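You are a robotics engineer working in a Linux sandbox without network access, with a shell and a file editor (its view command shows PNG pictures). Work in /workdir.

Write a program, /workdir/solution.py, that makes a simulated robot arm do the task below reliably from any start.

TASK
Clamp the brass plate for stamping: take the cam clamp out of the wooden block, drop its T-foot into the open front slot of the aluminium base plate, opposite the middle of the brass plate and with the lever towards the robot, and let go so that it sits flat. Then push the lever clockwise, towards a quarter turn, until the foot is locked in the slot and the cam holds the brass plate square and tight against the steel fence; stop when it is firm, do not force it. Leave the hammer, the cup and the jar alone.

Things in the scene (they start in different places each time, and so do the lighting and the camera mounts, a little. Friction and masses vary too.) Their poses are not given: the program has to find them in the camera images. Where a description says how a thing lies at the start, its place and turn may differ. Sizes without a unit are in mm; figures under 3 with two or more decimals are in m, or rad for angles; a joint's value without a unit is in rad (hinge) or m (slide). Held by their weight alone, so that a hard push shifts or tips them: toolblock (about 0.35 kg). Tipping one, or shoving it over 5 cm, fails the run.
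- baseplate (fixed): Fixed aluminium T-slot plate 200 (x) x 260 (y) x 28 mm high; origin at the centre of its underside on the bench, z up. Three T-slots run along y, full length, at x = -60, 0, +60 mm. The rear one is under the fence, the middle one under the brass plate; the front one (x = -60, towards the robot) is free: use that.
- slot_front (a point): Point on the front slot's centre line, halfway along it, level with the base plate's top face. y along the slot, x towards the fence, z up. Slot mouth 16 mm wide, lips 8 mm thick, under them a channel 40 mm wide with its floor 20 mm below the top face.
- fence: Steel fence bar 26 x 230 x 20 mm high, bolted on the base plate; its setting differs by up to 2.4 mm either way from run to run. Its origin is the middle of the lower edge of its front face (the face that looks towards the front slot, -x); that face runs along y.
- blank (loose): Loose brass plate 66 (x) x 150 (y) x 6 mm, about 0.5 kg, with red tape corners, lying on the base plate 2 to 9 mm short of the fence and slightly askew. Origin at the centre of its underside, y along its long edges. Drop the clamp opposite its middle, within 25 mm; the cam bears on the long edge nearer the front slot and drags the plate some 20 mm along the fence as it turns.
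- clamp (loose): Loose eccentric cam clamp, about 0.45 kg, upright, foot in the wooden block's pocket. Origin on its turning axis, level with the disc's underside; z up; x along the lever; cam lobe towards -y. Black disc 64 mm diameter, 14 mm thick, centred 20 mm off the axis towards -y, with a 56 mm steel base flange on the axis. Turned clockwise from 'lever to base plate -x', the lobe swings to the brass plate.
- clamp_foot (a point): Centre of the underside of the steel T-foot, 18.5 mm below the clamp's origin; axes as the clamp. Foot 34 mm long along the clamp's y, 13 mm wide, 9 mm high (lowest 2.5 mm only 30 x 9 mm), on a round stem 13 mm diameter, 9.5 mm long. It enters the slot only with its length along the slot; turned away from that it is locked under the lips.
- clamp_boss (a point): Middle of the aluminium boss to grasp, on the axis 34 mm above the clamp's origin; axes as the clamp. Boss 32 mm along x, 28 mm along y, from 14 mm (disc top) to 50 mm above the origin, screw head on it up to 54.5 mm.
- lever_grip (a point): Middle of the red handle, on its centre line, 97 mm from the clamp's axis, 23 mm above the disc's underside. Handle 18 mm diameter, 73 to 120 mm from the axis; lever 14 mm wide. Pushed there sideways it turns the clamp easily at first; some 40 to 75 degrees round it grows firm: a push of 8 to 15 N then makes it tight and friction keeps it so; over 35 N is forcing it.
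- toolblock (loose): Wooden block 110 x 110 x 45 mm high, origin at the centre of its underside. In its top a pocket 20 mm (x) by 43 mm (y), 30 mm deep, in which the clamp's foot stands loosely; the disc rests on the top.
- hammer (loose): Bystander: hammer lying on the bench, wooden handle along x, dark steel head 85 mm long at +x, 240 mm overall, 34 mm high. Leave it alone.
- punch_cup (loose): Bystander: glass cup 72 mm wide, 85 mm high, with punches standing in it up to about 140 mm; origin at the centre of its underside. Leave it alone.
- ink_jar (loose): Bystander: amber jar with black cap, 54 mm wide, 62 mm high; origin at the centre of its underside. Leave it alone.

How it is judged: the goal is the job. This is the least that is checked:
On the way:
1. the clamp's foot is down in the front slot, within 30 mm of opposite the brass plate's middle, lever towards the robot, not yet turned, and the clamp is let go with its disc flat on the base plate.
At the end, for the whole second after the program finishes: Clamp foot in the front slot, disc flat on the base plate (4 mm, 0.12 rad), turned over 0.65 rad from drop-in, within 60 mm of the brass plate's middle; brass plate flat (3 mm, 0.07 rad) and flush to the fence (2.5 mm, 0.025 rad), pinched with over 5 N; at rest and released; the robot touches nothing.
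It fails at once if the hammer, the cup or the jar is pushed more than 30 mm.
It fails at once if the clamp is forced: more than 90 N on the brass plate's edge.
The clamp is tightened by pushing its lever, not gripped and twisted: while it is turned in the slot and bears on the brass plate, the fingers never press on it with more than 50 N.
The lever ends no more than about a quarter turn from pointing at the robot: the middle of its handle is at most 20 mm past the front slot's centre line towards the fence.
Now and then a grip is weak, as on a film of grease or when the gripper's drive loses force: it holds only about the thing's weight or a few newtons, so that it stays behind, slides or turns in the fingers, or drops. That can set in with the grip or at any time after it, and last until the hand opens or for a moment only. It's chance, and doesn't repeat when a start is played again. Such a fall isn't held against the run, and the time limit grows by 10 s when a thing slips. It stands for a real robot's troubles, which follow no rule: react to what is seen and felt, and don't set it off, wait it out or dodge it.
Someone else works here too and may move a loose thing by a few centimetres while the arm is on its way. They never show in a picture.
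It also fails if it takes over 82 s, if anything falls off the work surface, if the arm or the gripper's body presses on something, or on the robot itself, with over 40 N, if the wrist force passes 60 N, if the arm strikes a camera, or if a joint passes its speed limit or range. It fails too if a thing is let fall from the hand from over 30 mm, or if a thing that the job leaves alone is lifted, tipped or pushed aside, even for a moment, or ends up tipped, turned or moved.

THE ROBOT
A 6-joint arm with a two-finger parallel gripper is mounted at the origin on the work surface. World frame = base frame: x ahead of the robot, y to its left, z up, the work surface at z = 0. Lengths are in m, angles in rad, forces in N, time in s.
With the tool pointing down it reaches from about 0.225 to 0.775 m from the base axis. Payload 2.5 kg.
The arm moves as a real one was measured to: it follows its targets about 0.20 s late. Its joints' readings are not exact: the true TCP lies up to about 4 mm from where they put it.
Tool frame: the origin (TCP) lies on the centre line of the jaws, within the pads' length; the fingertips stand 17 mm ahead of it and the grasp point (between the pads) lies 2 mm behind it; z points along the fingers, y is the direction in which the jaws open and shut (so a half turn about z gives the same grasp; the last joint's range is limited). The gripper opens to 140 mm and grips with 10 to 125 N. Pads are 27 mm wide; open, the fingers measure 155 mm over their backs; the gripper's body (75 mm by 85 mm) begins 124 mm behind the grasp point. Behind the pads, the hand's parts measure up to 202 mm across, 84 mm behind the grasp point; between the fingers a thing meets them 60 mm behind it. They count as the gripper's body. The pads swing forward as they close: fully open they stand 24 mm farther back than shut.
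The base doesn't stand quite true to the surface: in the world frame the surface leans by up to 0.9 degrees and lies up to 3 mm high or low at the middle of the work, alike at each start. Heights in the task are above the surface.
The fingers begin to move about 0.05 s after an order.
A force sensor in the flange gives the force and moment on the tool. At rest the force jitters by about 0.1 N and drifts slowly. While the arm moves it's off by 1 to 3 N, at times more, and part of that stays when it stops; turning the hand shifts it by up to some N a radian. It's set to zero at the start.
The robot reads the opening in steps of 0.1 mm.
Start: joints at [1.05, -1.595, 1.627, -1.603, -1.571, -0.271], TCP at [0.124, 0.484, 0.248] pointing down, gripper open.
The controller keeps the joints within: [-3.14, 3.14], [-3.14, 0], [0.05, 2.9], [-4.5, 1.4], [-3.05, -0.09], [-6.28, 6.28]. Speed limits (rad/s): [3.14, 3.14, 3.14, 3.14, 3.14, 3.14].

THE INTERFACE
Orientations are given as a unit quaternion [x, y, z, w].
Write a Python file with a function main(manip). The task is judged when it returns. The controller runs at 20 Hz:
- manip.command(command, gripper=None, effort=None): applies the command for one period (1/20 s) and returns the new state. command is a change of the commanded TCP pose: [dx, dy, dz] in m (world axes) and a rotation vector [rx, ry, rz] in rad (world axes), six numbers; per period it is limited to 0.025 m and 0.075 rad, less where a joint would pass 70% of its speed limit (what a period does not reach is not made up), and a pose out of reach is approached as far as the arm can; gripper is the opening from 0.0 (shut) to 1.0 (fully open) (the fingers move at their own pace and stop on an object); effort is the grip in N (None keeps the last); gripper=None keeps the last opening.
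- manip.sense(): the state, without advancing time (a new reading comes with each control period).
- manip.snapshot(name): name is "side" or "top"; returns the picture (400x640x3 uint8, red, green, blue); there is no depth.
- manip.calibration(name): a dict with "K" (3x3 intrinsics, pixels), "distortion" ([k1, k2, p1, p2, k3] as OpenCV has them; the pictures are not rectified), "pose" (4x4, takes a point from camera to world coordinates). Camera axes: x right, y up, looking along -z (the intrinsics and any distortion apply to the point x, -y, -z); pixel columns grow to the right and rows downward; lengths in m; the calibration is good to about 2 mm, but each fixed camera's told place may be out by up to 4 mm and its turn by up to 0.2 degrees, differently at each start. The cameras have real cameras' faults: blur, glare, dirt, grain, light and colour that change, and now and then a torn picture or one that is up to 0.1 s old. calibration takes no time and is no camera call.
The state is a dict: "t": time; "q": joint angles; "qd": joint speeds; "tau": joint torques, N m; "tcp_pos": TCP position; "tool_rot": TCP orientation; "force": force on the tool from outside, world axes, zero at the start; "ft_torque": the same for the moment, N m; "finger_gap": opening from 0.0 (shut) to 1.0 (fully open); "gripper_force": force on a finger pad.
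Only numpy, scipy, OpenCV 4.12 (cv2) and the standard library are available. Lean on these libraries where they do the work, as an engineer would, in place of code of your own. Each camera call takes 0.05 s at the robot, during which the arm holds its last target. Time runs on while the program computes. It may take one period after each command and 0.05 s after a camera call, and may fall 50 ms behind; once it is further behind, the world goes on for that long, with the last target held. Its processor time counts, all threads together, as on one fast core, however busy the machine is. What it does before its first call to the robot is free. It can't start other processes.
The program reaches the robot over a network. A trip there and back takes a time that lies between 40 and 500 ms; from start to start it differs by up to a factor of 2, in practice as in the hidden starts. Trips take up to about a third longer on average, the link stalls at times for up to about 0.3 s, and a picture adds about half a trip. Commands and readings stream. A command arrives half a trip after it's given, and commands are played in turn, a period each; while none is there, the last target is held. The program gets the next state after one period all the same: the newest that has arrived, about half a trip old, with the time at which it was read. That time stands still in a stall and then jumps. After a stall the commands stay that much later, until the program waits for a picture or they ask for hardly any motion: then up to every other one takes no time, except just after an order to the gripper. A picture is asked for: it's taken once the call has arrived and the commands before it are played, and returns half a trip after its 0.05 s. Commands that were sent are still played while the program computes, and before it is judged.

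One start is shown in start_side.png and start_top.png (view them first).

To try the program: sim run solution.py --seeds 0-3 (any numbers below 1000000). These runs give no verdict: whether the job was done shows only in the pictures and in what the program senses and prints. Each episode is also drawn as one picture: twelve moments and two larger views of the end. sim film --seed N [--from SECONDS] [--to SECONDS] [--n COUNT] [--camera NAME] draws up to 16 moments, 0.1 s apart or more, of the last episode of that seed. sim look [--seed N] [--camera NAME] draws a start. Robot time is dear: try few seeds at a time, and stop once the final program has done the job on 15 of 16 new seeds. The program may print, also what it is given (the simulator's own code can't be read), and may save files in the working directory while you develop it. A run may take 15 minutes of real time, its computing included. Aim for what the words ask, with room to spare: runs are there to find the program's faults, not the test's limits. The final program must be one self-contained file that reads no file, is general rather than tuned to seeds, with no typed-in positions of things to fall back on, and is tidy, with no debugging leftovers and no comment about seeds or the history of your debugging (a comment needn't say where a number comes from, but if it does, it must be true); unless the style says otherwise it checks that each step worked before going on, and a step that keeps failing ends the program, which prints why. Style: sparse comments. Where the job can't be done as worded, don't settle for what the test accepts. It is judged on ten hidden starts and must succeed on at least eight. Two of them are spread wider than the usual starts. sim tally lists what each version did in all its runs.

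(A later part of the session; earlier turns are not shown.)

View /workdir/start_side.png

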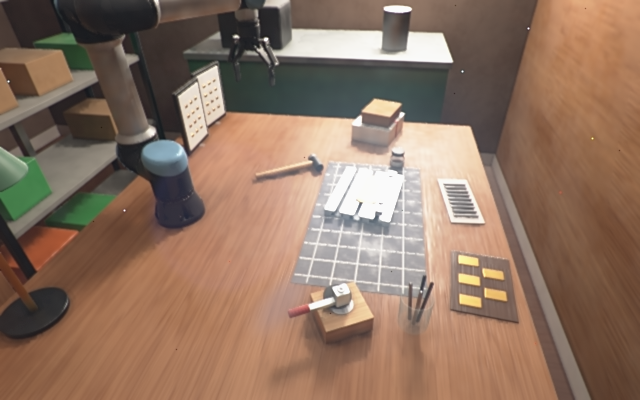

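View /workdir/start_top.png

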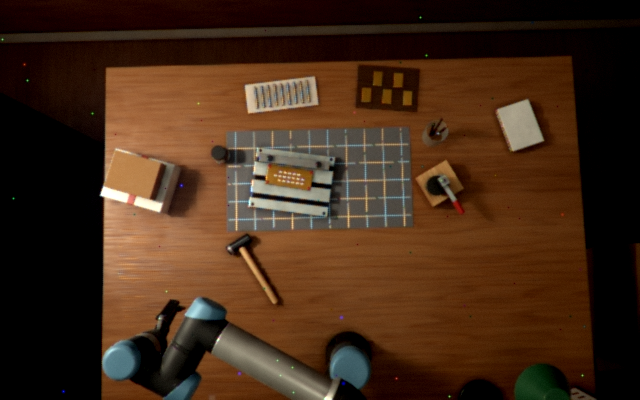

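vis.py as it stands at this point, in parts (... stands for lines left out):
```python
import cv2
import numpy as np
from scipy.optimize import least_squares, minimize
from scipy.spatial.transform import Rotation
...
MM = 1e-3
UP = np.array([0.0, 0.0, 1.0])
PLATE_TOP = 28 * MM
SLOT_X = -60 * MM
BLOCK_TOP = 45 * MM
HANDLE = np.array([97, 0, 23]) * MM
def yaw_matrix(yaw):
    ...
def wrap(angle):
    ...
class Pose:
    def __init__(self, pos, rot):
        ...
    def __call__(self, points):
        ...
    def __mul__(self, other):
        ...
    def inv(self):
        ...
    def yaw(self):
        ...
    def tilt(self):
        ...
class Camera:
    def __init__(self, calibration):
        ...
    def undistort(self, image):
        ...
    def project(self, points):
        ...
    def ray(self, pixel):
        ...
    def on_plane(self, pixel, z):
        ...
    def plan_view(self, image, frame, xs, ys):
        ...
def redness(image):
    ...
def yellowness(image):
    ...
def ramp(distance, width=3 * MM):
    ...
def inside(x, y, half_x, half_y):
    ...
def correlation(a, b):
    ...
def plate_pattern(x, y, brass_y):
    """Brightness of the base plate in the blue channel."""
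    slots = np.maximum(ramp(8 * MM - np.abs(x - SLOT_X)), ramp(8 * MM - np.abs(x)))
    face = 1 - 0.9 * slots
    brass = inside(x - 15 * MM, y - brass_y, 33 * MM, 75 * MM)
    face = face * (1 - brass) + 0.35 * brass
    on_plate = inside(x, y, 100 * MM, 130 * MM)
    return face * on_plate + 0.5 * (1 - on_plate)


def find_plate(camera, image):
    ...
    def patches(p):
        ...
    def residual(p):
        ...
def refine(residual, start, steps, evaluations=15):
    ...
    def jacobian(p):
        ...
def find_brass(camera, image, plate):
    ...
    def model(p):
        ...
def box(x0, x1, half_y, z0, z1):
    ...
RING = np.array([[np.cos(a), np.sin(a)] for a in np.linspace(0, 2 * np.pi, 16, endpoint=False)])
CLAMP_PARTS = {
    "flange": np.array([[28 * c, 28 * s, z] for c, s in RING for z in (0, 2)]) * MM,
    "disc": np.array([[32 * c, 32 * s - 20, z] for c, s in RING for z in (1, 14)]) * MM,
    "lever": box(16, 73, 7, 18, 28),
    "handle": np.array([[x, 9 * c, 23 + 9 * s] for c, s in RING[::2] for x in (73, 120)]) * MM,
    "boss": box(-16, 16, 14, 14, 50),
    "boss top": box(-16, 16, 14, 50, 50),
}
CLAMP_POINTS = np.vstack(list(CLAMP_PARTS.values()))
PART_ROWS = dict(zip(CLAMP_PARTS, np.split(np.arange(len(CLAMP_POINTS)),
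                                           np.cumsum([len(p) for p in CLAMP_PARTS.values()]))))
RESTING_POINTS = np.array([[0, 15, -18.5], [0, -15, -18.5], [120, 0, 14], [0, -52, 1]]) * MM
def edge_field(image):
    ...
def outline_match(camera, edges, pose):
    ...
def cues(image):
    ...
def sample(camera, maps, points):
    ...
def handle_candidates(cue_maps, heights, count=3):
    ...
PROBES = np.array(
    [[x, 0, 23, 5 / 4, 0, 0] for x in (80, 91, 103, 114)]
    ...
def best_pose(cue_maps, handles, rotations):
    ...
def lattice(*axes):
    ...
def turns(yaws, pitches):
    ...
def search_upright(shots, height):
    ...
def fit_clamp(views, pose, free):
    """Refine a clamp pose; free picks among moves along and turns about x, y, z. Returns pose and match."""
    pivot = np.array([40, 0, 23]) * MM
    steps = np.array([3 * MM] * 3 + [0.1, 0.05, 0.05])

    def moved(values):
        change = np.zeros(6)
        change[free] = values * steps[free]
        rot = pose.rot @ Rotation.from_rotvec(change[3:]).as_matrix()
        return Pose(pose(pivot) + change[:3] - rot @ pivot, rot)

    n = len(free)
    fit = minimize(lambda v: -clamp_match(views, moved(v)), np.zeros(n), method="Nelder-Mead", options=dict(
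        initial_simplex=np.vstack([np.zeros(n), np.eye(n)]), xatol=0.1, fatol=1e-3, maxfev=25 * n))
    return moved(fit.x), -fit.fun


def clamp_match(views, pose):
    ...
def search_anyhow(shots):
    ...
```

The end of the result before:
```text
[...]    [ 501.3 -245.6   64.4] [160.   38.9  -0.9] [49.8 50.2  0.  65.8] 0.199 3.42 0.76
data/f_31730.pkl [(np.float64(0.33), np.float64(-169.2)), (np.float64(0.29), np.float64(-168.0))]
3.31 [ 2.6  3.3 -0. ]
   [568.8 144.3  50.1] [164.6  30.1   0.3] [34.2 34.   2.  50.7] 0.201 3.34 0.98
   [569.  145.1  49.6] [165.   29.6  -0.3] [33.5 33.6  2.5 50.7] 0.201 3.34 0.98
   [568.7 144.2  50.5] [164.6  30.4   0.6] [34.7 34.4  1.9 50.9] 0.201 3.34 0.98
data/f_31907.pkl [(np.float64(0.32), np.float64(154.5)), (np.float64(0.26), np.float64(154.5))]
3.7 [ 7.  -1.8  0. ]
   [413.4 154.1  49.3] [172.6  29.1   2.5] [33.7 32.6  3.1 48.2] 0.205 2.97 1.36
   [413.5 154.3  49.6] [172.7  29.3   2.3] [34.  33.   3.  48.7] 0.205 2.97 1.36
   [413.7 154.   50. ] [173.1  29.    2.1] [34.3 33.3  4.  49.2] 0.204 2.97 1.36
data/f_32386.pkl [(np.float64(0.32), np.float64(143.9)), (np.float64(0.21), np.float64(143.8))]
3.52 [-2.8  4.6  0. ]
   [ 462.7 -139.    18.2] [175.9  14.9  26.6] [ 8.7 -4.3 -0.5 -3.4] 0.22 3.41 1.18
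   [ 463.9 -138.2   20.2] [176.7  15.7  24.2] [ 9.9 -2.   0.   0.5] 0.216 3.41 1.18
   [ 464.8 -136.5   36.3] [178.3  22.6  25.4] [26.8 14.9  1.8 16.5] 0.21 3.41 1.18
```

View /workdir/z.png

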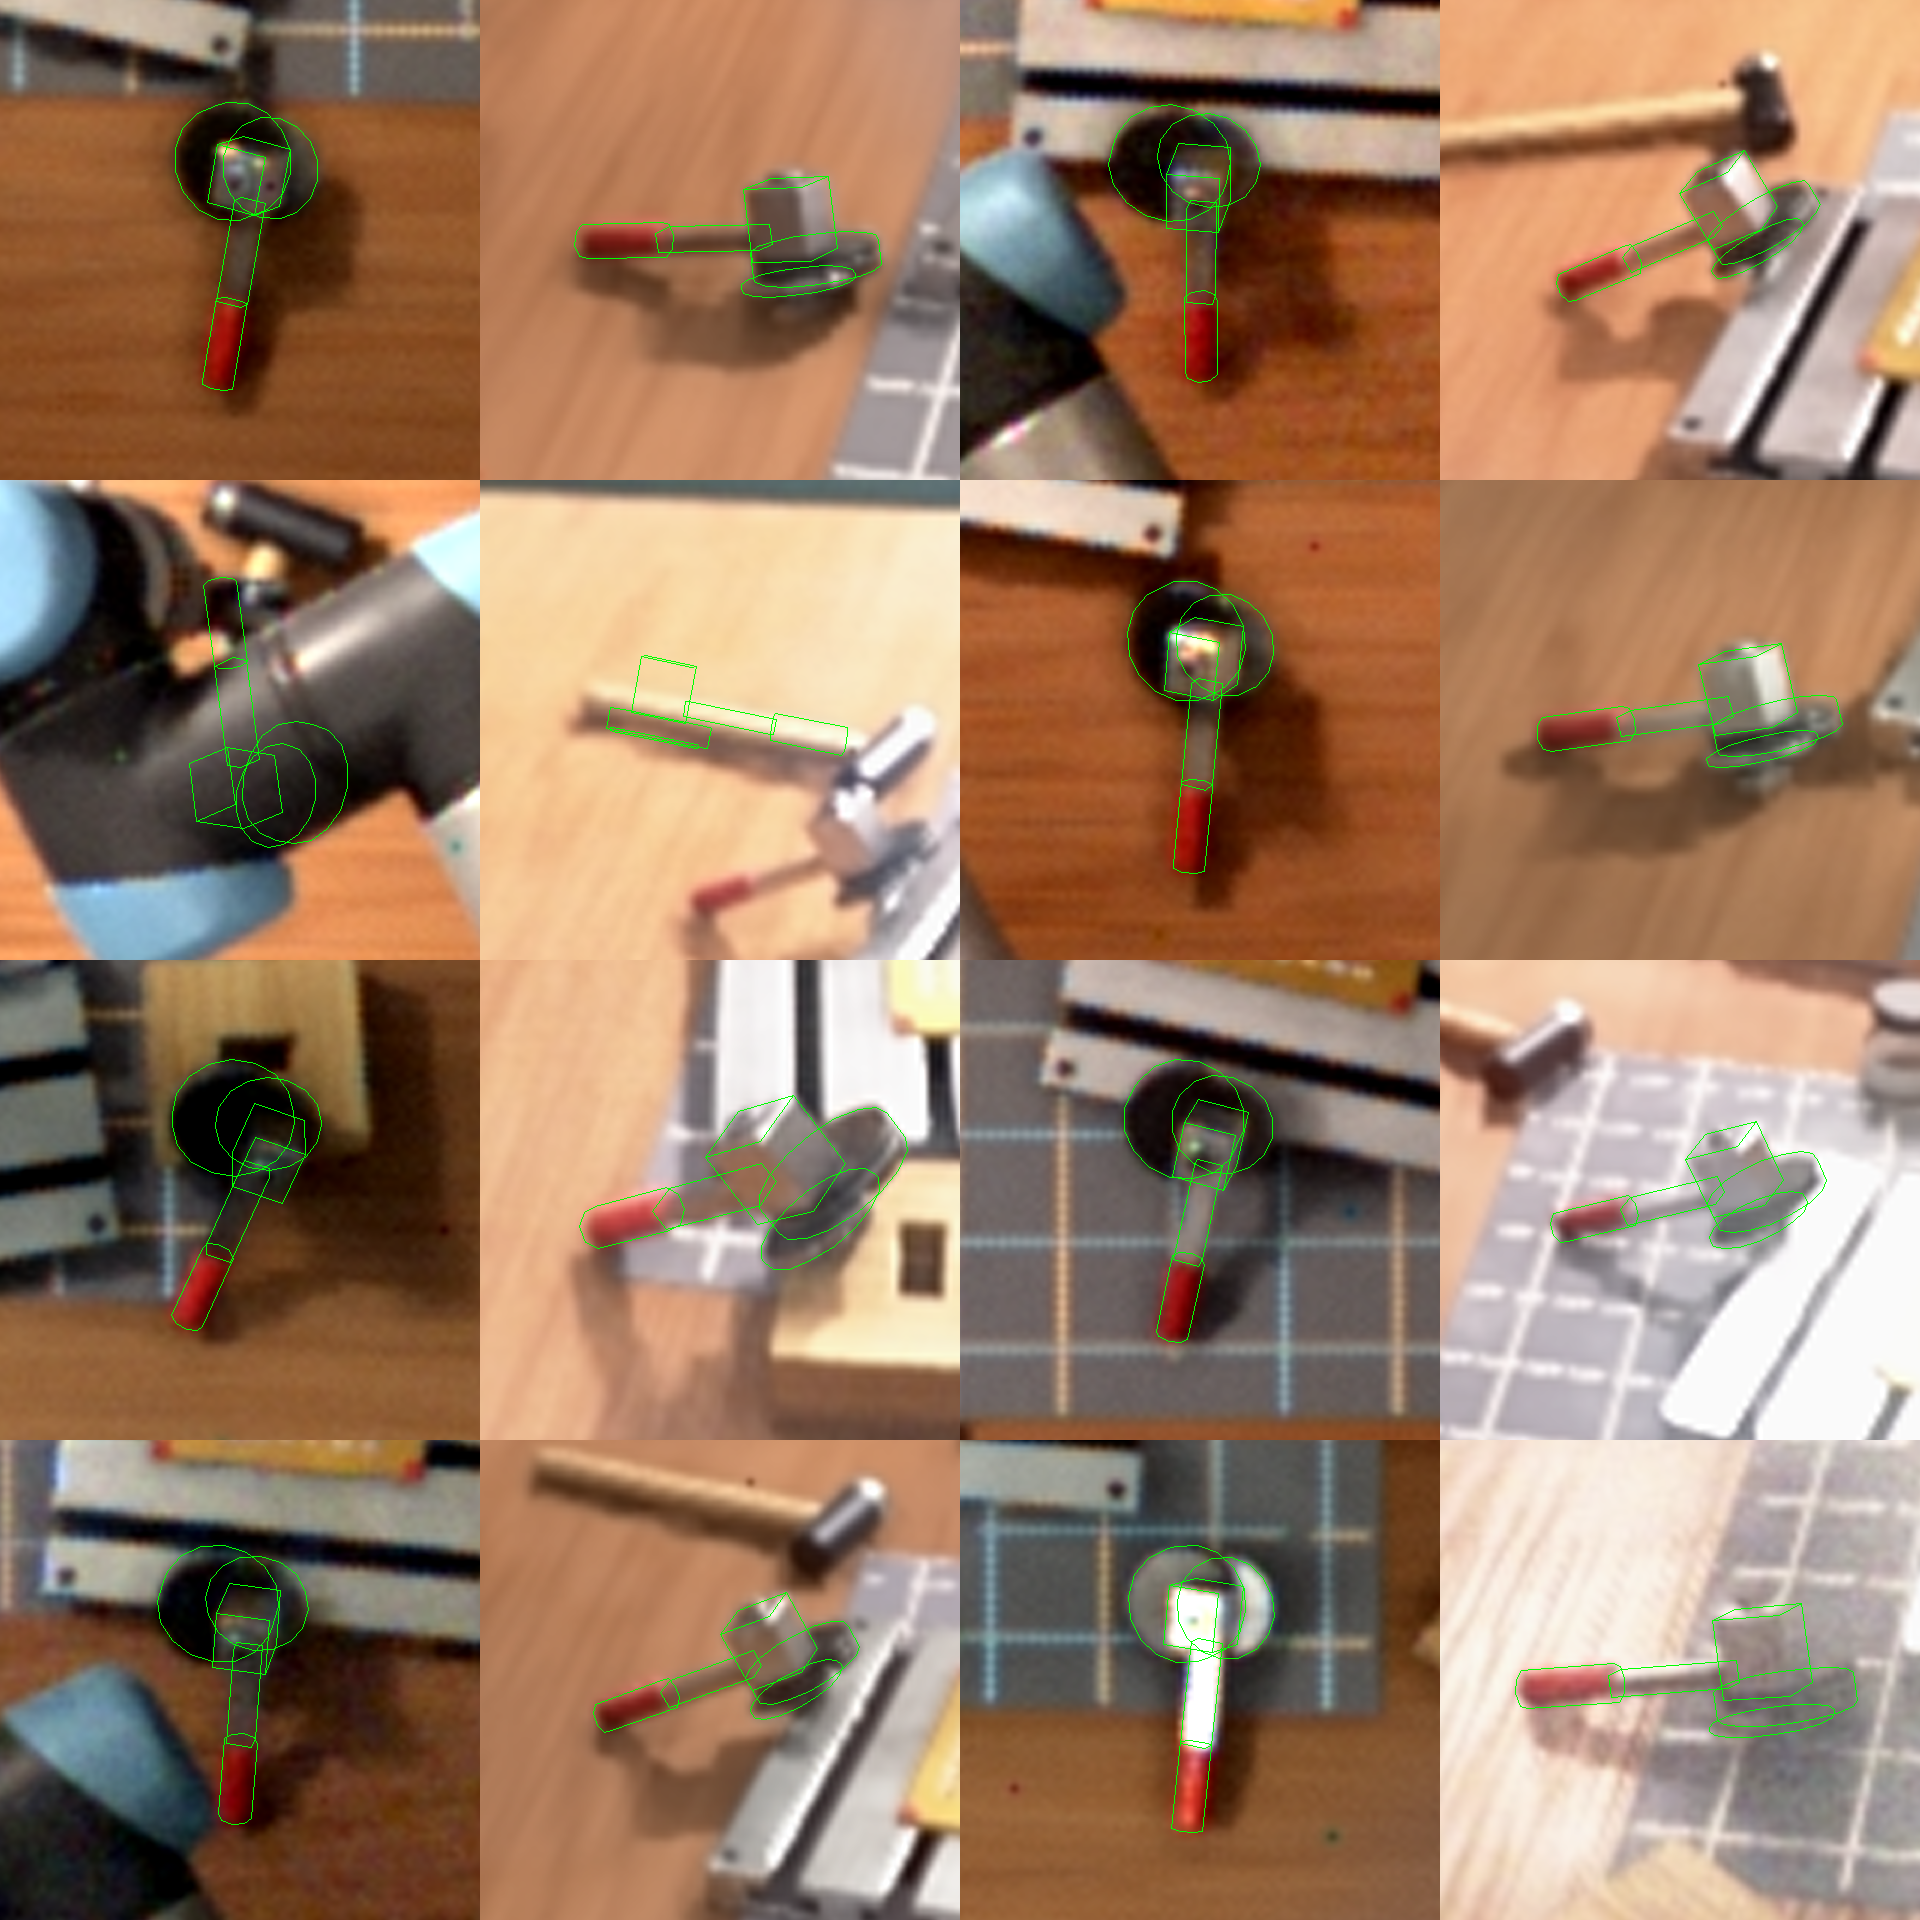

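```bash
cd /workdir; cat > solution.py <<'E'
"""Take the cam clamp from its block, drop it into the front T-slot and push its lever until it is firm.

The cameras give the rough places; the slot is then found by touching the base plate with the clamp's foot.
"""
from collections import deque

import cv2
import numpy as np
from scipy.optimize import least_squares, minimize
from scipy.spatial.transform import Rotation

cv2.setNumThreads(1)

MM = 1e-3
DT = 0.05
UP = np.array([0.0, 0.0, 1.0])

PLATE_TOP = 28 * MM
PLATE_FRONT = -100 * MM
SLOT_X = -60 * MM
BRASS_HALF = (33 * MM, 75 * MM)
BLOCK_TOP = 45 * MM
DISC_RADIUS = 32 * MM
FOOT_DEPTH = 18.5 * MM
FOOT_HALF_WIDTH = 6.5 * MM
HANDLE = np.array([97, 0, 23]) * MM

FULL_OPENING = 140 * MM
GRASP_OPENING = 70 * MM
GRASP_HEIGHT = 40 * MM
GRIP_FORCE = 80.0
FINGERTIP = 17 * MM
WRIST_TO_TCP = 0.327
FIRM_PUSH = 11.0
MIN_TURN = 0.65

PLATE_MATCH = 0.6
BRASS_MATCH = 0.85
CLAMP_MATCH = 0.13
ATTEMPTS = 6


class Mishap(Exception):
    """A step did not work; the job goes on from a fresh look."""


class GiveUp(Exception):
    """The job cannot go on."""


# Geometry

def turn(axes, *angles):
    return Rotation.from_euler(axes, np.squeeze(angles)).as_matrix()


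def wrap(angle):
    return (angle + np.pi) % (2 * np.pi) - np.pi


def lattice(*axes):
    return np.stack(np.meshgrid(*axes, indexing="ij"), -1).reshape(-1, len(axes)).astype(float)


class Pose:
    """A rigid transform; rot is a rotation matrix or a yaw angle."""

    def __init__(self, pos, rot=0.0):
        self.pos = np.array(pos, float)
        self.rot = turn("z", rot) if np.isscalar(rot) else np.array(rot)

    def __call__(self, points):
        return np.asarray(points) @ self.rot.T + self.pos

    def __mul__(self, other):
        return Pose(self(other.pos), self.rot @ other.rot)

    def inv(self):
        return Pose(-self.rot.T @ self.pos, self.rot.T)

    def shifted(self, offset):
        return Pose(self.pos + offset, self.rot)

    @property
    def yaw(self):
        return np.arctan2(self.rot[1, 0], self.rot[0, 0])

    @property
    def tilt(self):
        return np.arccos(np.clip(self.rot[2, 2], -1, 1))


def tool_on_clamp(pos, pitch=0.0):
    """Tool pose in the clamp's frame: fingers down, jaws across the lever."""
    return Pose(pos, turn("y", np.pi - pitch))


# Vision

class Camera:
    def __init__(self, manip, name):
        self.manip, self.name = manip, name
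        calibration = manip.calibration(name)
        self.K = np.array(calibration["K"], float)
        pose = np.array(calibration["pose"], float)
        self.pose = Pose(pose[:3, 3], pose[:3, :3] * [1, -1, -1])
        self.shift = np.zeros(2)
        self.maps = cv2.initUndistortRectifyMap(self.K, np.array(calibration["distortion"], float), None,
                                                self.K, (640, 400), cv2.CV_32FC1)

    def project(self, points):
        p = (np.asarray(points) - self.pose.pos) @ self.pose.rot @ self.K.T
        return p[..., :2] / p[..., 2:] + self.shift

    def sample(self, image, points):
        uv = self.project(points).astype(np.float32)
        values = cv2.remap(image, uv.reshape(-1, *uv.shape[-2:]), None, cv2.INTER_LINEAR)
        return values.reshape(uv.shape[:-1] + image.shape[2:])

    def shoot(self):
        raw = np.asarray(self.manip.snapshot(self.name))
        return Shot(self, cv2.remap(raw, *self.maps, cv2.INTER_LINEAR, borderMode=cv2.BORDER_REPLICATE))


class Shot:
    """An undistorted picture with its colour cues and edges."""

    def __init__(self, camera, image):
        self.camera = camera
        self.image = image.astype(np.float32)
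        self.cues = colour_cues(self.image)
        self.edges = edge_field(self.image)

    def plan_view(self, image, frame, x, y):
        return self.camera.sample(image, frame(np.dstack([x, y, 0 * x])))


def colour_cues(image):
    """How red, how black and how grey each pixel is, against its surroundings."""
    r, g, b = cv2.split(cv2.GaussianBlur(cv2.medianBlur(image, 3), (0, 0), 0.7))
    value = np.maximum(np.maximum(r, g), b)
    around = cv2.blur(value, (51, 51)) + 20
    red = np.maximum((r - g - 1.3 * np.abs(g - b)) / np.maximum(around, r), -0.05)
    red = cv2.morphologyEx(red, cv2.MORPH_TOPHAT, np.ones((19, 19), np.uint8))
    grey = np.clip(1 - 2 * np.abs(r - b) / (value + 20), 0, 1)
    return cv2.merge([np.minimum(red, 0.4), np.clip(1 - value / around, 0, 0.6), grey])


def edge_field(image):
    """Edge direction as a doubled angle, so that its sign drops out; the length saturates with contrast."""
    mean = np.full((1, 3), 1 / 3)
    image = cv2.transform(np.log(cv2.GaussianBlur(image, (0, 0), 0.6) + 30), 2 * np.eye(3) - mean)
    gx, gy = cv2.Sobel(image, -1, 1, 0, scale=1 / 8), cv2.Sobel(image, -1, 0, 1, scale=1 / 8)
    cos, sin = cv2.transform(gx * gx - gy * gy, mean), cv2.transform(2 * gx * gy, mean)
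    size = np.sqrt(cv2.magnitude(cos, sin)) + 1e-6
    scale = size * (size + 0.1)
    return cv2.merge([cos / scale, sin / scale])


def band(x, half_width):
    return np.clip(0.5 + (half_width - np.abs(x)) / (3 * MM), 0, 1)


def standardised(values):
    return ((values - values.mean()) / (values.std() + 1e-6)).ravel()


def fit_pattern(compare, start, steps):
    """Fit the parameters of a (seen, model) pair of pictures; returns them and the correlation."""
    start, steps = np.array(start, float), np.array(steps)

    def residual(u):
        seen, model = compare(start + u * steps)
        return standardised(seen) - standardised(model)

    def jacobian(u):
        return np.column_stack([residual(u + d) - residual(u - d) for d in np.eye(len(u)) / 2])

    fit = least_squares(residual, 0 * steps, jacobian, max_nfev=15, ftol=1e-3, xtol=1e-2, x_scale=4.0)
    return start + fit.x * steps, 1 - np.mean(fit.fun ** 2) / 2


def plate_pattern(x, y, brass_y):
    """Brightness of the base plate in the blue channel."""
    face = 1 - 0.9 * np.maximum(band(x - SLOT_X, 8 * MM), band(x, 8 * MM))
    brass = band(x - 15 * MM, BRASS_HALF[0]) * band(y - brass_y, BRASS_HALF[1])
    face = face * (1 - brass) + 0.35 * brass
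    on_plate = band(x, 100 * MM) * band(y, 130 * MM)
    return face * on_plate + 0.5 * (1 - on_plate)


def find_plate(shot):
    """Pose of the base plate's top face, and the match."""
    blue = np.ascontiguousarray(shot.image[..., 2])
    step, half = 5 * MM, 28
    x, y = np.meshgrid(np.arange(0.15, 0.95, step), np.arange(-0.55, 0.55, step), indexing="ij")
    view = np.log(shot.plan_view(cv2.GaussianBlur(blue, (0, 0), 0.7), Pose(PLATE_TOP * UP), x, y) + 25)
    view -= cv2.GaussianBlur(view, (0, 0), 10)
    gx, gy = np.mgrid[-half:half + 1, -half:half + 1] * step
    guesses = []
    for yaw in np.radians(np.arange(-48, 49, 4)):
        c, s = np.cos(yaw), np.sin(yaw)
        template = plate_pattern(c * gx + s * gy, c * gy - s * gx, 0).astype(np.float32)
        _, score, _, (j, i) = cv2.minMaxLoc(cv2.matchTemplate(view, template, cv2.TM_CCOEFF_NORMED))
        guesses.append((score, [x[i + half, 0], y[0, j + half], yaw, 0.0]))

    px, py = np.mgrid[-112:46:2, -142:143:3] * MM

    def compare(p):
        seen = shot.plan_view(blue, Pose([p[0], p[1], PLATE_TOP], p[2]), px, py)
        return seen, cv2.GaussianBlur(plate_pattern(px, py, p[3]), (0, 0), 1)

    p, match = fit_pattern(compare, max(guesses)[1], [MM, MM, 0.005, 2 * MM])
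    return Pose([p[0], p[1], PLATE_TOP], p[2]), match


def find_brass(shot, plate):
    """Pose of the brass plate in the base plate's frame, and the match."""
    x, y = np.mgrid[-90:80:2, -128:129:2] * MM
    view = shot.plan_view(shot.image, plate.shifted(6 * MM * UP), x, y)
    seen = cv2.morphologyEx(view[..., 0] - view[..., 2], cv2.MORPH_CLOSE, np.ones((5, 5), np.uint8))
    low, high = np.percentile(seen, [50, 88])
    seen = np.clip((seen - low) / (high - low + 1e-6), 0, 1)
    _, _, _, (j, i) = cv2.minMaxLoc(cv2.boxFilter(seen, -1, (75, 33), borderType=cv2.BORDER_CONSTANT))

    def compare(p):
        c, s = np.cos(p[2]), np.sin(p[2])
        dx, dy = x - p[0], y - p[1]
        model = band(c * dx + s * dy, BRASS_HALF[0]) * band(c * dy - s * dx, BRASS_HALF[1])
        return seen, cv2.GaussianBlur(model, (0, 0), 1.2)

    p, match = fit_pattern(compare, [x[i, j], y[i, j], 0], [MM, MM, 0.01])
    return Pose([p[0], p[1], 0], p[2]), match


RING = [(np.cos(a), np.sin(a)) for a in np.linspace(0, 2 * np.pi, 16, endpoint=False)]
CLAMP_PARTS = {
    "flange": np.array([[28 * c, 28 * s, z] for c, s in RING for z in (0, 2)]) * MM,
    "disc": np.array([[32 * c, 32 * s - 20, z] for c, s in RING for z in (1, 14)]) * MM,
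    "lever": lattice([16, 73], [-7, 7], [18, 28]) * MM,
    "handle": np.array([[x, 9 * c, 23 + 9 * s] for c, s in RING[::2] for x in (73, 120)]) * MM,
    "boss": lattice([-16, 16], [-14, 14], [14, 50]) * MM,
    "boss top": lattice([-16, 16], [-14, 14], [50]) * MM,
}
RESTING_POINTS = np.array([[0, 15, -18.5], [0, -15, -18.5], [120, 0, 14], [0, -52, 1]]) * MM

# Points on and beside the clamp (mm), each with the weights of the red, black and grey cues there.
PROBES = np.array(
    [[x, 0, 23, 5 / 4, 0, 0] for x in (80, 91, 103, 114)]
    + [[x, y, 23, -2 / 6, 0, 0] for x, y in ((58, 0), (135, 0), (85, 20), (85, -20), (110, 20), (110, -20))]
    + [[x, y, 14, 0, 0.3, 0.1] for x, y in ((0, -42), (-16, -36), (16, -36), (0, -30), (-23, -24))]
    + [[x, 0, z, 0, -0.075, 0.25] for x, z in ((35, 24), (50, 24), (65, 24), (0, 42))])


def outline_match(shot, pose):
    """Length of the clamp's visible outline that lies along edges in the picture."""
    eye = pose.inv()(shot.camera.pose.pos)
    order = ["boss", "lever", "handle"] if eye[0] < 0 else ["handle", "lever", "boss"]
    order = ["boss top"] + order + ["disc", "flange"] if eye[2] > 0 else ["flange", "disc"] + order
    samples = 40
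    points, weights, nearer = [], [], []
    for name in order:
        hull = cv2.convexHull(shot.camera.project(pose(CLAMP_PARTS[name])).astype(np.float32))[:, 0]
        side = np.concatenate([hull[1:], hull[:1]]) - hull
        length = np.hypot(side[:, 0], side[:, 1]) + 1e-6
        normal = side[:, ::-1] * [1, -1] / length[:, None]
        ends = np.cumsum(length)
        along = (np.arange(samples) + 0.5) * ends[-1] / samples
        k = np.searchsorted(ends, along)
        at = hull[k] + side[k] * (1 - (ends[k] - along) / length[k])[:, None]
        nx, ny = normal[k].T
        weight = np.column_stack([nx * nx - ny * ny, 2 * nx * ny]) * ends[-1] / samples
        for normals, offsets in nearer:
            weight *= np.clip((at @ normals.T - offsets).max(1), 0, 1)[:, None]
        nearer.append((normal, (hull * normal).sum(1)))
        points.append(at)
        weights.append(weight)
    seen = cv2.remap(shot.edges, np.float32(points), None, cv2.INTER_LINEAR)
    return float((seen * weights).sum()) * np.linalg.norm(eye) / shot.camera.K[0, 0]


def clamp_match(shots, pose):
    sunk_in_bench = max(0, -5 * MM - pose(RESTING_POINTS)[:, 2].min())
    return np.mean([outline_match(shot, pose) for shot in shots]) - 5 * sunk_in_bench


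def fit_clamp(shots, pose, may_tilt=False):
    """The nearby clamp pose whose outline fits best, and the match."""
    free = np.arange(6) if may_tilt else np.array([0, 1, 5])
    steps = np.array([3 * MM] * 3 + [0.1, 0.05, 0.05])
    pivot = np.array([40, 0, 23]) * MM

    def moved(values):
        change = np.zeros(6)
        change[free] = values * steps[free]
        rot = pose.rot @ Rotation.from_rotvec(change[3:]).as_matrix()
        return Pose(pose(pivot) + change[:3] - rot @ pivot, rot)

    simplex = np.vstack([0 * free, np.eye(len(free))])
    fit = minimize(lambda v: -clamp_match(shots, moved(v)), simplex[0], method="Nelder-Mead",
                   options=dict(initial_simplex=simplex, xatol=0.1, fatol=1e-3, maxfev=25 * len(free)))
    return moved(fit.x), -fit.fun


def red_places(shots, heights, count=3):
    """Places that look red from every camera."""
    grid = np.stack(np.meshgrid(np.arange(0.1, 0.85, 5 * MM), heights, np.arange(-0.7, 0.6, 5 * MM)), -1)
    grid = grid[..., [0, 2, 1]]
    votes = np.prod([s.camera.sample(cv2.GaussianBlur(s.cues[..., 0], (0, 0), 2.5), grid) for s in shots], 0)
    places = []
    for _ in range(count):
        places.append(grid[np.unravel_index(votes.argmax(), votes.shape)])
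        votes[:, np.linalg.norm(grid[0, ..., :2] - places[-1][:2], axis=-1) < 0.04] = 0
    return places


def best_by_colour(shots, handles, rotations):
    """The clamp pose, out of these handle places and rotations, whose colours fit best, and its score."""
    points = handles[:, None, None] + (PROBES[:, :3] * MM - HANDLE) @ rotations.transpose(0, 2, 1)
    scores = np.mean([(s.camera.sample(s.cues, points) * PROBES[:, 3:]).sum((2, 3)) for s in shots], 0)
    i, j = np.unravel_index(scores.argmax(), scores.shape)
    return Pose(handles[i] - rotations[j] @ HANDLE, rotations[j]), scores[i, j]


def find_upright_clamp(shots, height):
    nudges = lattice([-5, 0, 5], [-5, 0, 5], [0]) * MM
    handles = np.vstack([place + nudges for place in red_places(shots, [height + HANDLE[2]])])
    rough, _ = best_by_colour(shots, handles, turn("z", np.radians(np.arange(0, 360, 4))))
    starts = [rough * Pose(HANDLE, yaw) * Pose(-HANDLE) for yaw in (-0.08, 0.0, 0.08)]
    return max((fit_clamp(shots, start) for start in starts), key=lambda fit: fit[1])


def find_clamp_lying_anyhow(shots):
    nudges = lattice([-3, 0, 3], [-3, 0, 3], [-4, 0, 4])[::2] * MM
    handles = np.vstack([place + nudges for place in red_places(shots, np.arange(8, 100, 7) * MM)])
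    rough, _ = best_by_colour(shots, handles, turn("ZY", np.radians(lattice(np.arange(0, 360, 6), [0, 15, 30]))))
    angles = np.radians(lattice([-5, 0, 5], np.arange(0, 50, 5), [-24, -12, 0, 12, 24])) + [rough.yaw, 0, 0]
    starts = [Pose(rough(HANDLE) - rot @ HANDLE, rot) for rot in turn("ZYX", angles)]
    starts.sort(key=lambda start: -clamp_match(shots, start))
    pose, match = max((fit_clamp(shots, start, True) for start in starts[:3]), key=lambda fit: fit[1])
    for height in (PLATE_TOP, BLOCK_TOP):
        if pose.tilt < 0.12 and abs(pose.pos[2] - height) < 8 * MM:
            return fit_clamp(shots, Pose([*pose.pos[:2], height], pose.yaw))
    return pose, match


def handle_offset(shot, pose):
    """How far above and to the right of its expected place the handle shows, and how red it is there."""
    right, down, _ = shot.camera.pose.rot.T
    offsets = lattice(np.arange(-40, 41, 1.5), np.arange(-24, 25, 1.5)) * MM
    points = pose(PROBES[:10, :3] * MM) + (offsets @ [-down, right])[:, None]
    red = cv2.GaussianBlur(shot.cues[..., 0], (0, 0), 1)
    scores = shot.camera.sample(red, points) @ PROBES[:10, 3]
    return offsets[scores.argmax()], scores.max()


# Motion

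class Arm:
    def __init__(self, manip):
        self.manip = manip
        self.history = deque([manip.sense()], maxlen=10)
        self.target = self.tcp
        self.holding = False

    @property
    def state(self):
        return self.history[-1]

    @property
    def tcp(self):
        return Pose(self.state["tcp_pos"], Rotation.from_quat(self.state["tool_rot"]).as_matrix())

    @property
    def gap(self):
        return self.state["finger_gap"] * FULL_OPENING

    def has_boss(self):
        return 22 * MM < self.gap < 31 * MM

    def load(self, periods=1):
        """Force on the fingertips; sideways it comes from the moment, which drifts far less."""
        recent = list(self.history)[-periods:]
        axis = self.target.rot[:, 2]
        force = np.mean([s["force"] for s in recent], 0)
        moment = np.mean([s["ft_torque"] for s in recent], 0)
        return axis * (force @ axis) + np.cross(moment, axis) / WRIST_TO_TCP

    def step(self, target=None, **gripper):
        target = target or self.target
        spin = Rotation.from_matrix(target.rot @ self.target.rot.T).as_rotvec()
        self.history.append(self.manip.command(np.r_[target.pos - self.target.pos, spin], **gripper))
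        self.target = target
        if self.holding and not self.has_boss():
            self.holding = False
            raise Mishap("the clamp slipped out of the fingers")

    def set_gap(self, gap):
        self.step(gripper=gap / FULL_OPENING, effort=GRIP_FORCE)

    def wait_until(self, done, timeout):
        for _ in range(round(timeout / DT)):
            self.step()
            if done():
                return True
        return False

    def settle(self):
        def still():
            earlier = self.history[-min(3, len(self.history))]
            return (self.state["t"] > earlier["t"]
                    and np.linalg.norm(self.state["tcp_pos"] - earlier["tcp_pos"]) < 0.3 * MM
                    and np.linalg.norm(self.state["tcp_pos"] - self.target.pos) < 1.5 * MM)

        if not self.wait_until(still, 2.0):
            self.target = self.tcp
            raise Mishap("the arm did not reach its target")

    def halt(self, back_off=0.0):
        """Return to where the arm was last read, taking back the motion that is still on its way."""
        goal = self.tcp.shifted(back_off)
        start = self.target
        periods = int(max(np.linalg.norm(goal.pos - start.pos) / 0.015, angle_between(start, goal) / 0.05)) + 1
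        for i in range(periods):
            self.step(between(start, goal, (i + 1) / periods))

    def move(self, goal, speed, swing=False, guarded=True):
        """A smooth move, straight or swinging round the base, that stops if the hand meets something."""
        start = self.target
        path = [between(start, goal, u, swing).pos for u in np.linspace(0, 1, 7)]
        length = np.linalg.norm(np.diff(path, axis=0), axis=1).sum()
        duration = max(np.pi / 2 * length / speed, np.pi / 2 * angle_between(start, goal) / 1.2,
                       np.pi * np.sqrt(length / 3), 0.25)
        periods = int(np.ceil(duration / DT))
        for i in range(1, periods + 1):
            self.step(between(start, goal, 0.5 - 0.5 * np.cos(np.pi * i / periods), swing))
            jolt = self.state["force"] - self.history[0]["force"]
            travel = self.target.pos - self.tcp.pos
            if guarded and np.linalg.norm(jolt) > 12 and jolt @ travel < 0:
                self.halt(-2 * MM * travel / np.linalg.norm(travel))
                raise Mishap("the hand met something on its way")

    def feel(self, direction, distance, threshold, lead):
        """Creep along until the hand meets something; returns the target pose at the contact, or None.

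        The target never runs more than lead ahead of the arm, which caps the force however late the link is.
        """
        self.settle()
        zero, start, origin = self.load(3), self.target, self.tcp.pos
        sent = 0.0
        for _ in range(round((distance / (lead / 0.8) + 2) / DT)):
            gone = (self.tcp.pos - origin) @ direction
            if (zero - self.load()) @ direction > threshold:
                self.step(start.shifted(gone * direction))
                return self.target
            if gone > distance:
                break
            sent = max(sent, min(sent + lead / 6, gone + lead))
            self.step(start.shifted(sent * direction))
        return None


def angle_between(a, b):
    return Rotation.from_matrix(b.rot @ a.rot.T).magnitude()


def between(a, b, u, swing=False):
    spin = Rotation.from_matrix(b.rot @ a.rot.T).as_rotvec()
    pos = a.pos + u * (b.pos - a.pos)
    if swing:
        radius = np.interp(u, [0, 1], [np.hypot(*a.pos[:2]), np.hypot(*b.pos[:2])])
        azimuth = np.interp(u, [0, 1], [bearing(a.pos), bearing(b.pos)])
        pos[:2] = radius * np.cos(azimuth), radius * np.sin(azimuth)
    return Pose(pos, Rotation.from_rotvec(u * spin).as_matrix() @ a.rot)


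def bearing(pos):
    return np.arctan2(pos[1], pos[0])


# The job

class Job:
    def __init__(self, manip):
        self.top, self.side = Camera(manip, "top"), Camera(manip, "side")
        self.arm = Arm(manip)
        self.plate = self.brass = self.clamp = self.grip = None
        self.side_match = 0.0
        self.doubted = None
        self.tightened = False

    def report(self, message):
        print(f"{self.arm.state['t']:5.1f} s  {message}")

    def shoot(self):
        return [self.top.shoot(), self.side.shoot()]

    def run(self):
        self.survey()
        for _ in range(ATTEMPTS):
            try:
                if not self.ready_to_tighten():
                    self.pick()
                    self.insert()
                    self.look_again(seated=True)
                    if not self.ready_to_tighten():
                        raise Mishap("the clamp is not in the slot opposite the brass plate")
                self.tighten()
                self.look_again(seated=True)
                self.check_result()
                return
            except Mishap as mishap:
                self.report(mishap)
                problem = mishap
            self.recover()
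        raise GiveUp(f"still failing after {ATTEMPTS} attempts: {problem}")

    def survey(self):
        for _ in range(5):
            shots = self.shoot()
            clamp, match = find_upright_clamp(shots, BLOCK_TOP)
            if match < CLAMP_MATCH:
                continue
            # Shift both cameras to agree on the clamp, halfway between what each of them says.
            seen = [fit_clamp([shot], clamp)[0] for shot in shots]
            middle = (seen[0].pos + seen[1].pos) / 2
            for shot, pose in zip(shots, seen):
                shot.camera.shift += shot.camera.project(pose.pos) - shot.camera.project(middle)
            self.note_clamp(shots, fit_clamp(shots, Pose(middle, clamp.rot))[0])
            for shot in shots:
                self.plate, match = find_plate(shot)
                if match > PLATE_MATCH and self.note_brass([shot]):
                    return
        raise GiveUp("could not find the clamp, the base plate and the brass plate in the pictures")

    def note_clamp(self, shots, pose):
        self.clamp = pose
        self.side_match = outline_match(shots[1], pose)

    def note_brass(self, shots):
        for shot in shots:
            brass, match = find_brass(shot, self.plate)
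            if match > BRASS_MATCH:
                self.brass = brass
                return True
        return False

    def look_again(self, seated=False):
        """Swing the arm out of both cameras' way and find the clamp."""
        arm = self.arm
        here = bearing(arm.target.pos)
        for offset in (-0.55, 0.8, -0.7) if here > -0.3 else (0.8, -0.5, 1.0):
            azimuth = here + offset
            rest = Pose([0.42 * np.cos(azimuth), 0.42 * np.sin(azimuth), 0.24], np.pi) * tool_on_clamp([0, 0, 0])
            arm.move(rest, 0.55, swing=True)
            arm.settle()
            shots = self.shoot()
            clamp, match = find_upright_clamp(shots, PLATE_TOP) if seated else (None, 0)
            if match < CLAMP_MATCH:
                clamp, match = find_clamp_lying_anyhow(shots)
            if match > CLAMP_MATCH:
                self.note_clamp(shots, clamp)
                self.note_brass(shots)
                return
        raise GiveUp("lost sight of the clamp")

    def lever_turn(self):
        return -wrap(self.clamp.yaw - self.plate.yaw - np.pi)

    def in_slot(self):
        x, _, z = self.plate.inv()(self.clamp.pos)
        return self.clamp.tilt < 0.05 and abs(z) < 4 * MM and abs(x - SLOT_X) < 9 * MM

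    def off_middle(self):
        return abs(self.plate.inv()(self.clamp.pos)[1] - self.brass.pos[1])

    def ready_to_tighten(self):
        locked = self.lever_turn() > 0.25
        return self.in_slot() and (locked or self.off_middle() < 22 * MM)

    def pick(self):
        arm, clamp = self.arm, self.clamp
        # A clamp that leans towards the robot is held askew if that keeps the wrist away from the base.
        for pitch in np.radians([0, 10, 20, 30]):
            self.grip = tool_on_clamp(GRASP_HEIGHT * UP, pitch)
            grasp = clamp * self.grip
            if clamp.tilt <= pitch + 0.05 or np.hypot(*grasp([0, 0, -WRIST_TO_TCP - 0.06])[:2]) > 0.28:
                break
        hover = grasp.shifted(-55 * MM * grasp.rot[:, 2])
        arm.set_gap(GRASP_OPENING)
        arm.move(Pose([*hover.pos[:2], 0.2], hover.rot), 0.6, swing=True)
        arm.move(hover, 0.3)
        arm.settle()
        self.check_unmoved()

        arm.move(grasp, 0.09)
        arm.settle()
        empty = arm.state["force"][2]
        arm.set_gap(0)
        arm.wait_until(lambda: arm.state["gripper_force"] > 0.7 * GRIP_FORCE or arm.gap < 20 * MM, 1.5)
        if not arm.has_boss():
            raise Mishap(f"missed the boss: the fingers closed to {arm.gap / MM:.0f} mm")
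        arm.holding = True
        arm.move(grasp.shifted(max(45 * MM, 0.08 - clamp.pos[2]) * UP), 0.1)
        arm.settle()
        self.report(f"lifted the clamp; it weighs {empty - arm.state['force'][2]:.1f} N")
        self.note_brass([self.top.shoot()])

    def check_unmoved(self):
        if self.doubted is not None and np.linalg.norm(self.doubted.pos - self.clamp.pos) < 5 * MM:
            return
        seen, match = fit_clamp([self.side.shoot()], self.clamp)
        self.report(f"DBG hover {match:.2f} {self.side_match:.2f} {(seen.pos - self.clamp.pos) / MM}")
        if match < 0.65 * self.side_match or np.linalg.norm(seen.pos - self.clamp.pos) > 7 * MM:
            self.doubted = self.clamp
            raise Mishap("the clamp does not seem to be where it was")

    def check_grip(self):
        self.arm.settle()
        for _ in range(2):
            (above, right), redness = handle_offset(self.side.shoot(), self.arm.tcp * self.grip.inv())
            self.report(f"DBG grip {above / MM:.1f} {right / MM:.1f} {redness:.2f}")
            if redness > 0.25 and abs(above) < 12 * MM:
                return
        raise Mishap("the clamp has shifted in the fingers")

    def insert(self):
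        arm, plate = self.arm, self.plate
        ahead, left = plate.rot[:, 0], plate.rot[:, 1]
        middle = self.brass.pos[1]

        def foot_at(x, y, z):
            return plate * Pose([x, y, z + FOOT_DEPTH], np.pi) * self.grip

        strip = (PLATE_FRONT + SLOT_X - 8 * MM) / 2
        if plate.inv()(arm.target.pos)[1] < -0.2:
            arm.move(foot_at(PLATE_FRONT - 10 * MM, -0.13, 32 * MM), 0.35)
        arm.move(foot_at(strip, middle, 26 * MM), 0.3)
        self.check_grip()

        arm.move(foot_at(strip, middle, 10 * MM), 0.06)
        on_top = arm.feel(-UP, 22 * MM, 2.5, 1.6 * MM)
        if on_top is None:
            raise Mishap("the foot did not meet the base plate's top")

        clear = on_top.shifted((PLATE_FRONT - 20 * MM - strip) * ahead)
        arm.move(on_top.shifted(6 * MM * UP), 0.06)
        arm.move(clear.shifted(6 * MM * UP), 0.12)
        arm.move(clear.shifted(-4 * MM * UP), 0.06) if False else None
        arm.move(clear.shifted(-9 * MM * UP), 0.05)
        at_edge = arm.feel(ahead, 28 * MM, 1.3, 2.2 * MM)
        if at_edge is None:
            raise Mishap("the foot did not meet the base plate's front edge")

        mouth = at_edge.shifted((SLOT_X - PLATE_FRONT + FOOT_HALF_WIDTH) * ahead + 9 * MM * UP)
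        self.report(f"DBG mouth {(mouth.pos - foot_at(SLOT_X, middle, 0).pos) @ plate.rot / MM}")
        arm.move(at_edge.shifted(-3 * MM * ahead), 0.06)
        arm.move(at_edge.shifted(-3 * MM * ahead + 14 * MM * UP), 0.08)
        arm.move(mouth.shifted(4 * MM * UP), 0.12)
        self.check_grip()

        for nudge in np.array([0, -2.5, 2.5]) * MM:
            if nudge:
                arm.move(Pose([*arm.target.pos[:2], mouth.pos[2] + 3 * MM], mouth.rot), 0.05, guarded=False)
                arm.move(mouth.shifted(nudge * ahead + 3 * MM * UP), 0.05)
            seat = arm.feel(-UP, FOOT_DEPTH + 9 * MM, 3.0, 1.7 * MM)
            if seat is None:
                raise Mishap("the clamp met nothing at the slot")
            depth = mouth.pos[2] - seat.pos[2]
            self.report(f"the foot is {depth / MM:.1f} mm down the slot")
            if depth > FOOT_DEPTH - 4 * MM:
                self.let_go()
                return
        raise Mishap("the foot would not go down the slot")

    def let_go(self):
        arm = self.arm
        arm.holding = False
        arm.wait_until(lambda: False, 0.2)
        arm.set_gap(GRASP_OPENING)
        if not arm.wait_until(lambda: arm.gap > GRASP_OPENING - 5 * MM, 2.5):
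            raise GiveUp("the fingers do not open")
        self.rise()

    def rise(self):
        arm = self.arm
        if arm.target.pos[2] < 0.17:
            back = -arm.target.rot[:, 2]
            arm.move(arm.target.shifted((0.17 - arm.target.pos[2]) / back[2] * back), 0.3, guarded=False)

    def recover(self):
        arm = self.arm
        for _ in range(3):
            try:
                if arm.holding:
                    if arm.feel(-UP, 0.1, 2.5, 2.2 * MM) is None:
                        raise GiveUp("found nothing to put the clamp down on")
                if arm.gap < 5 * MM:
                    self.rise()
                else:
                    self.let_go()
                self.look_again()
                return
            except Mishap as mishap:
                self.report(mishap)
        raise GiveUp("could not get the arm clear")

    def tighten(self):
        arm, plate = self.arm, self.plate
        start = self.lever_turn()
        along = plate.inv()(self.clamp.pos)[1]

        def pusher(angle, height=0.0):
            """The shut fingers against the handle. The cam rolls along the brass plate, and the clamp with it."""
            rolled = 18 * MM * (np.clip(angle, 0, 1) - np.clip(start, 0, 1))
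            clamp = plate * Pose([SLOT_X, along + rolled, 0], np.pi - angle)
            return clamp * tool_on_clamp([HANDLE[0], 16.5 * MM, 12 * MM + FINGERTIP + height])

        angle = start - 0.22
        arm.set_gap(0)
        arm.move(pusher(angle, 0.07), 0.45)
        arm.move(pusher(angle), 0.12)
        arm.settle()
        zero = arm.load(3)

        def push():
            return (arm.load() - zero) @ arm.target.rot[:, 1]

        def advance(speed, lead):
            nonlocal angle
            if angle > np.pi / 2 + 0.1:
                arm.move(pusher(angle - 0.15), 0.05, guarded=False)
                self.rise()
                raise GiveUp("the lever did not grow firm within a quarter turn")
            if (arm.target.pos - arm.tcp.pos) @ -arm.target.rot[:, 1] < lead:
                angle += speed * DT / HANDLE[0]
            arm.step(pusher(angle))

        while push() < 5.5:
            speed = np.interp(angle, [0.35, 0.55], [35 * MM, 10 * MM]) if start < 0.25 else 6 * MM
            advance(speed, 0.45 * speed)
        reached = arm.tcp.pos
        angle = min(angle - np.arange(0, 0.3, 0.002), key=lambda a: np.linalg.norm(pusher(a).pos - reached))
        arm.step(pusher(angle))
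        arm.wait_until(lambda: False, 0.4)
        while push() < FIRM_PUSH:
            advance(np.interp(push(), [4, FIRM_PUSH], [4 * MM, 1 * MM]), 3.5 * MM)
        arm.wait_until(lambda: False, 0.5)
        self.report(f"the lever is firm under a push of {push():.1f} N DBG {angle:.2f} from {start:.2f}")
        arm.move(pusher(angle - 0.15), 0.06, guarded=False)
        self.rise()

    def check_result(self):
        turned = self.lever_turn()
        self.report(f"DBG clamp {self.plate.inv()(self.clamp.pos) / MM} brass {self.brass.pos / MM} {self.brass.yaw:.3f}")
        if not self.in_slot():
            raise Mishap("the clamp has come out of the slot")
        if turned < MIN_TURN:
            raise Mishap(f"the lever stopped after only {np.degrees(turned):.0f} degrees")
        self.report(f"clamped, with the lever turned by {np.degrees(turned):.0f} degrees")


def main(manip):
    job = Job(manip)
    try:
        job.run()
    except GiveUp as reason:
        job.report(f"stopped: {reason}")
E
sed -i '/if False else None/d' solution.py
cat > wrap.py <<'E'


import pickle as _p, sys as _s
_main=main
class _Spy:
    def __init__(s,m):
        s.m=m; s.log=[]; s.pics=[]; s.cmd=np.array(m.sense()['tcp_pos']); s.key=int(m.calibration('top')['pose'][0,3]*1e5); s.mem={}
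    def __getattr__(s,n): return getattr(s.m,n)
    def stack(s):
        f=_s._getframe(2);n=[]
        while f: n.append(f.f_code.co_name); f=f.f_back
        return n
    def command(s,c,**k):
        n=s.stack(); tag=next((x for x in n if x in('feel','let_go','look_again','recover','pick','insert','tighten')),'')
        k=INJECT(s,n,k)
        st=s.m.command(c,**k); s.cmd=s.cmd+c[:3]; s.log.append(dict(st,cmd=s.cmd,tag=tag)); return st
    def snapshot(s,name):
        im=s.m.snapshot(name); s.pics.append((name,s.stack()[1:4],s.m.sense(),im)); return im
def INJECT(s,n,k): return k
def main(m):
    s=_Spy(m); print('key',s.key); np.set_printoptions(precision=1,suppress=True)
    try:_main(s)
    finally:_p.dump(dict(log=s.log,pics=s.pics,cal={n:m.calibration(n) for n in('top','side')}),open('/workdir/data/r_%d.pkl'%s.key,'wb'))
E
cat solution.py wrap.py > dev.py; sim run dev.py --seeds 20-23
```

```text
seed 20: ran (81.85 s, 5.25 s of it while the program computed)
  peaks (forces smoothed over 0.04 s; joint_speed as a share of its limit): {'wrist_N': 27.15, 'joint_speed': 0.3}
  printed:
    key 31707
      5.8 s  the arm did not reach its target
      9.5 s  the arm did not reach its target
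     15.0 s  DBG hover 0.26 0.28 [0.3 0.2 0. ]
     17.9 s  the hand met something on its way
     23.3 s  the arm did not reach its target
     28.9 s  DBG hover 0.26 0.27 [-0.3  0.5  0. ]
     31.8 s  the hand met something on its way
     37.3 s  the arm did not reach its target
     42.4 s  DBG hover 0.26 0.27 [0.1 0.4 0. ]
     45.3 s  the hand met something on its way
     50.5 s  the arm did not reach its target
     55.9 s  DBG hover 0.25 0.26 [0. 0. 0.]
     58.7 s  the hand met something on its way
     63.8 s  the arm did not reach its target
     69.4 s  DBG hover 0.25 0.27 [-0.1  0.5  0. ]
     72.2 s  the hand met something on its way
     77.3 s  the arm did not reach its target
     79.1 s  stopped: still failing after 6 attempts: the hand met something on its way
seed 21: ran (81.21 s, 5.11 s of it while the program computed)
  peaks (forces smoothed over 0.04 s; joint_speed as a share of its limit): {'wrist_N': 20.64, 'joint_speed': 0.33}
  printed:
    key 31659
      6.2 s  the arm did not reach its target
      9.8 s  the arm did not reach its target
     15.3 s  DBG hover 0.29 0.33 [0. 0. 0.]
     18.0 s  the hand met something on its way
     23.7 s  the arm did not reach its target
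     28.6 s  DBG hover 0.29 0.34 [-0.1  0.1  0. ]
     31.3 s  the hand met something on its way
     36.4 s  the arm did not reach its target
     41.9 s  DBG hover 0.29 0.33 [-0.   0.6  0. ]
     44.5 s  the hand met something on its way
     49.6 s  the arm did not reach its target
     55.2 s  DBG hover 0.29 0.33 [0.4 0.4 0. ]
     57.9 s  the hand met something on its way
     63.7 s  the arm did not reach its target
     68.8 s  DBG hover 0.27 0.33 [-0.   0.8  0. ]
     71.5 s  the hand met something on its way
     76.7 s  the arm did not reach its target
     78.6 s  stopped: still failing after 6 attempts: the hand met something on its way
seed 22: ran (89.93 s, 4.47 s of it while the program computed)
  peaks (forces smoothed over 0.04 s; joint_speed as a share of its limit): {'wrist_N': 55.66, 'joint_speed': 0.29}
  printed:
    key 29049
      6.3 s  the arm did not reach its target
     10.2 s  the arm did not reach its target
     15.8 s  DBG hover 0.27 0.28 [0.5 0.1 0. ]
     18.7 s  the hand met something on its way
     24.0 s  the arm did not reach its target
     29.4 s  DBG hover 0.27 0.29 [ 0.3 -0.2  0. ]
     32.3 s  the hand met something on its way
     34.3 s  the arm did not reach its target
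     39.3 s  the arm did not reach its target
     44.9 s  DBG hover 0.27 0.29 [-0.2 -0.4  0. ]
     48.0 s  the hand met something on its way
     55.9 s  the arm did not reach its target
     61.4 s  DBG hover 0.28 0.29 [-0.1  0.1  0. ]
     65.3 s  lifted the clamp; it weighs 5.2 N
     68.4 s  DBG grip 0.5 -3.0 1.30
     72.4 s  the hand met something on its way
     80.5 s  DBG hover 0.22 0.22 [-0.7  0.2 -0. ]
     83.4 s  the hand met something on its way
     87.2 s  stopped: still failing after 6 attempts: the hand met something on its way
seed 23: stopped at 82.00 s: out of time (82.0 s, 5.52 s of it while the program computed)
  peaks (forces smoothed over 0.04 s; joint_speed as a share of its limit): {'wrist_N': 20.41, 'joint_speed': 0.38}
  printed:
    key 30781
      6.3 s  the arm did not reach its target
     10.0 s  the arm did not reach its target
     15.2 s  DBG hover 0.24 0.26 [-0.1  0.3  0. ]
     17.8 s  the hand met something on its way
     23.6 s  the arm did not reach its target
     30.2 s  the arm did not reach its target
     37.1 s  the arm did not reach its target
     41.0 s  the arm did not reach its target
     46.0 s  DBG hover 0.24 0.26 [ 0.3 -0.1  0. ]
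     48.7 s  the hand met something on its way
     54.5 s  the arm did not reach its target
     61.2 s  the arm did not reach its target
     68.2 s  the arm did not reach its target
     72.1 s  the arm did not reach its target
     77.4 s  DBG hover 0.24 0.26 [0.1 0.2 0. ]
     80.0 s  the hand met something on its way
seed 20 drawn, picture: /workdir/pics/film_26_20.png
seed 21 drawn, picture: /workdir/pics/film_26_21.png
seed 22 drawn, picture: /workdir/pics/film_26_22.png
seed 23 drawn, picture: /workdir/pics/film_26_23.png
4 run
```

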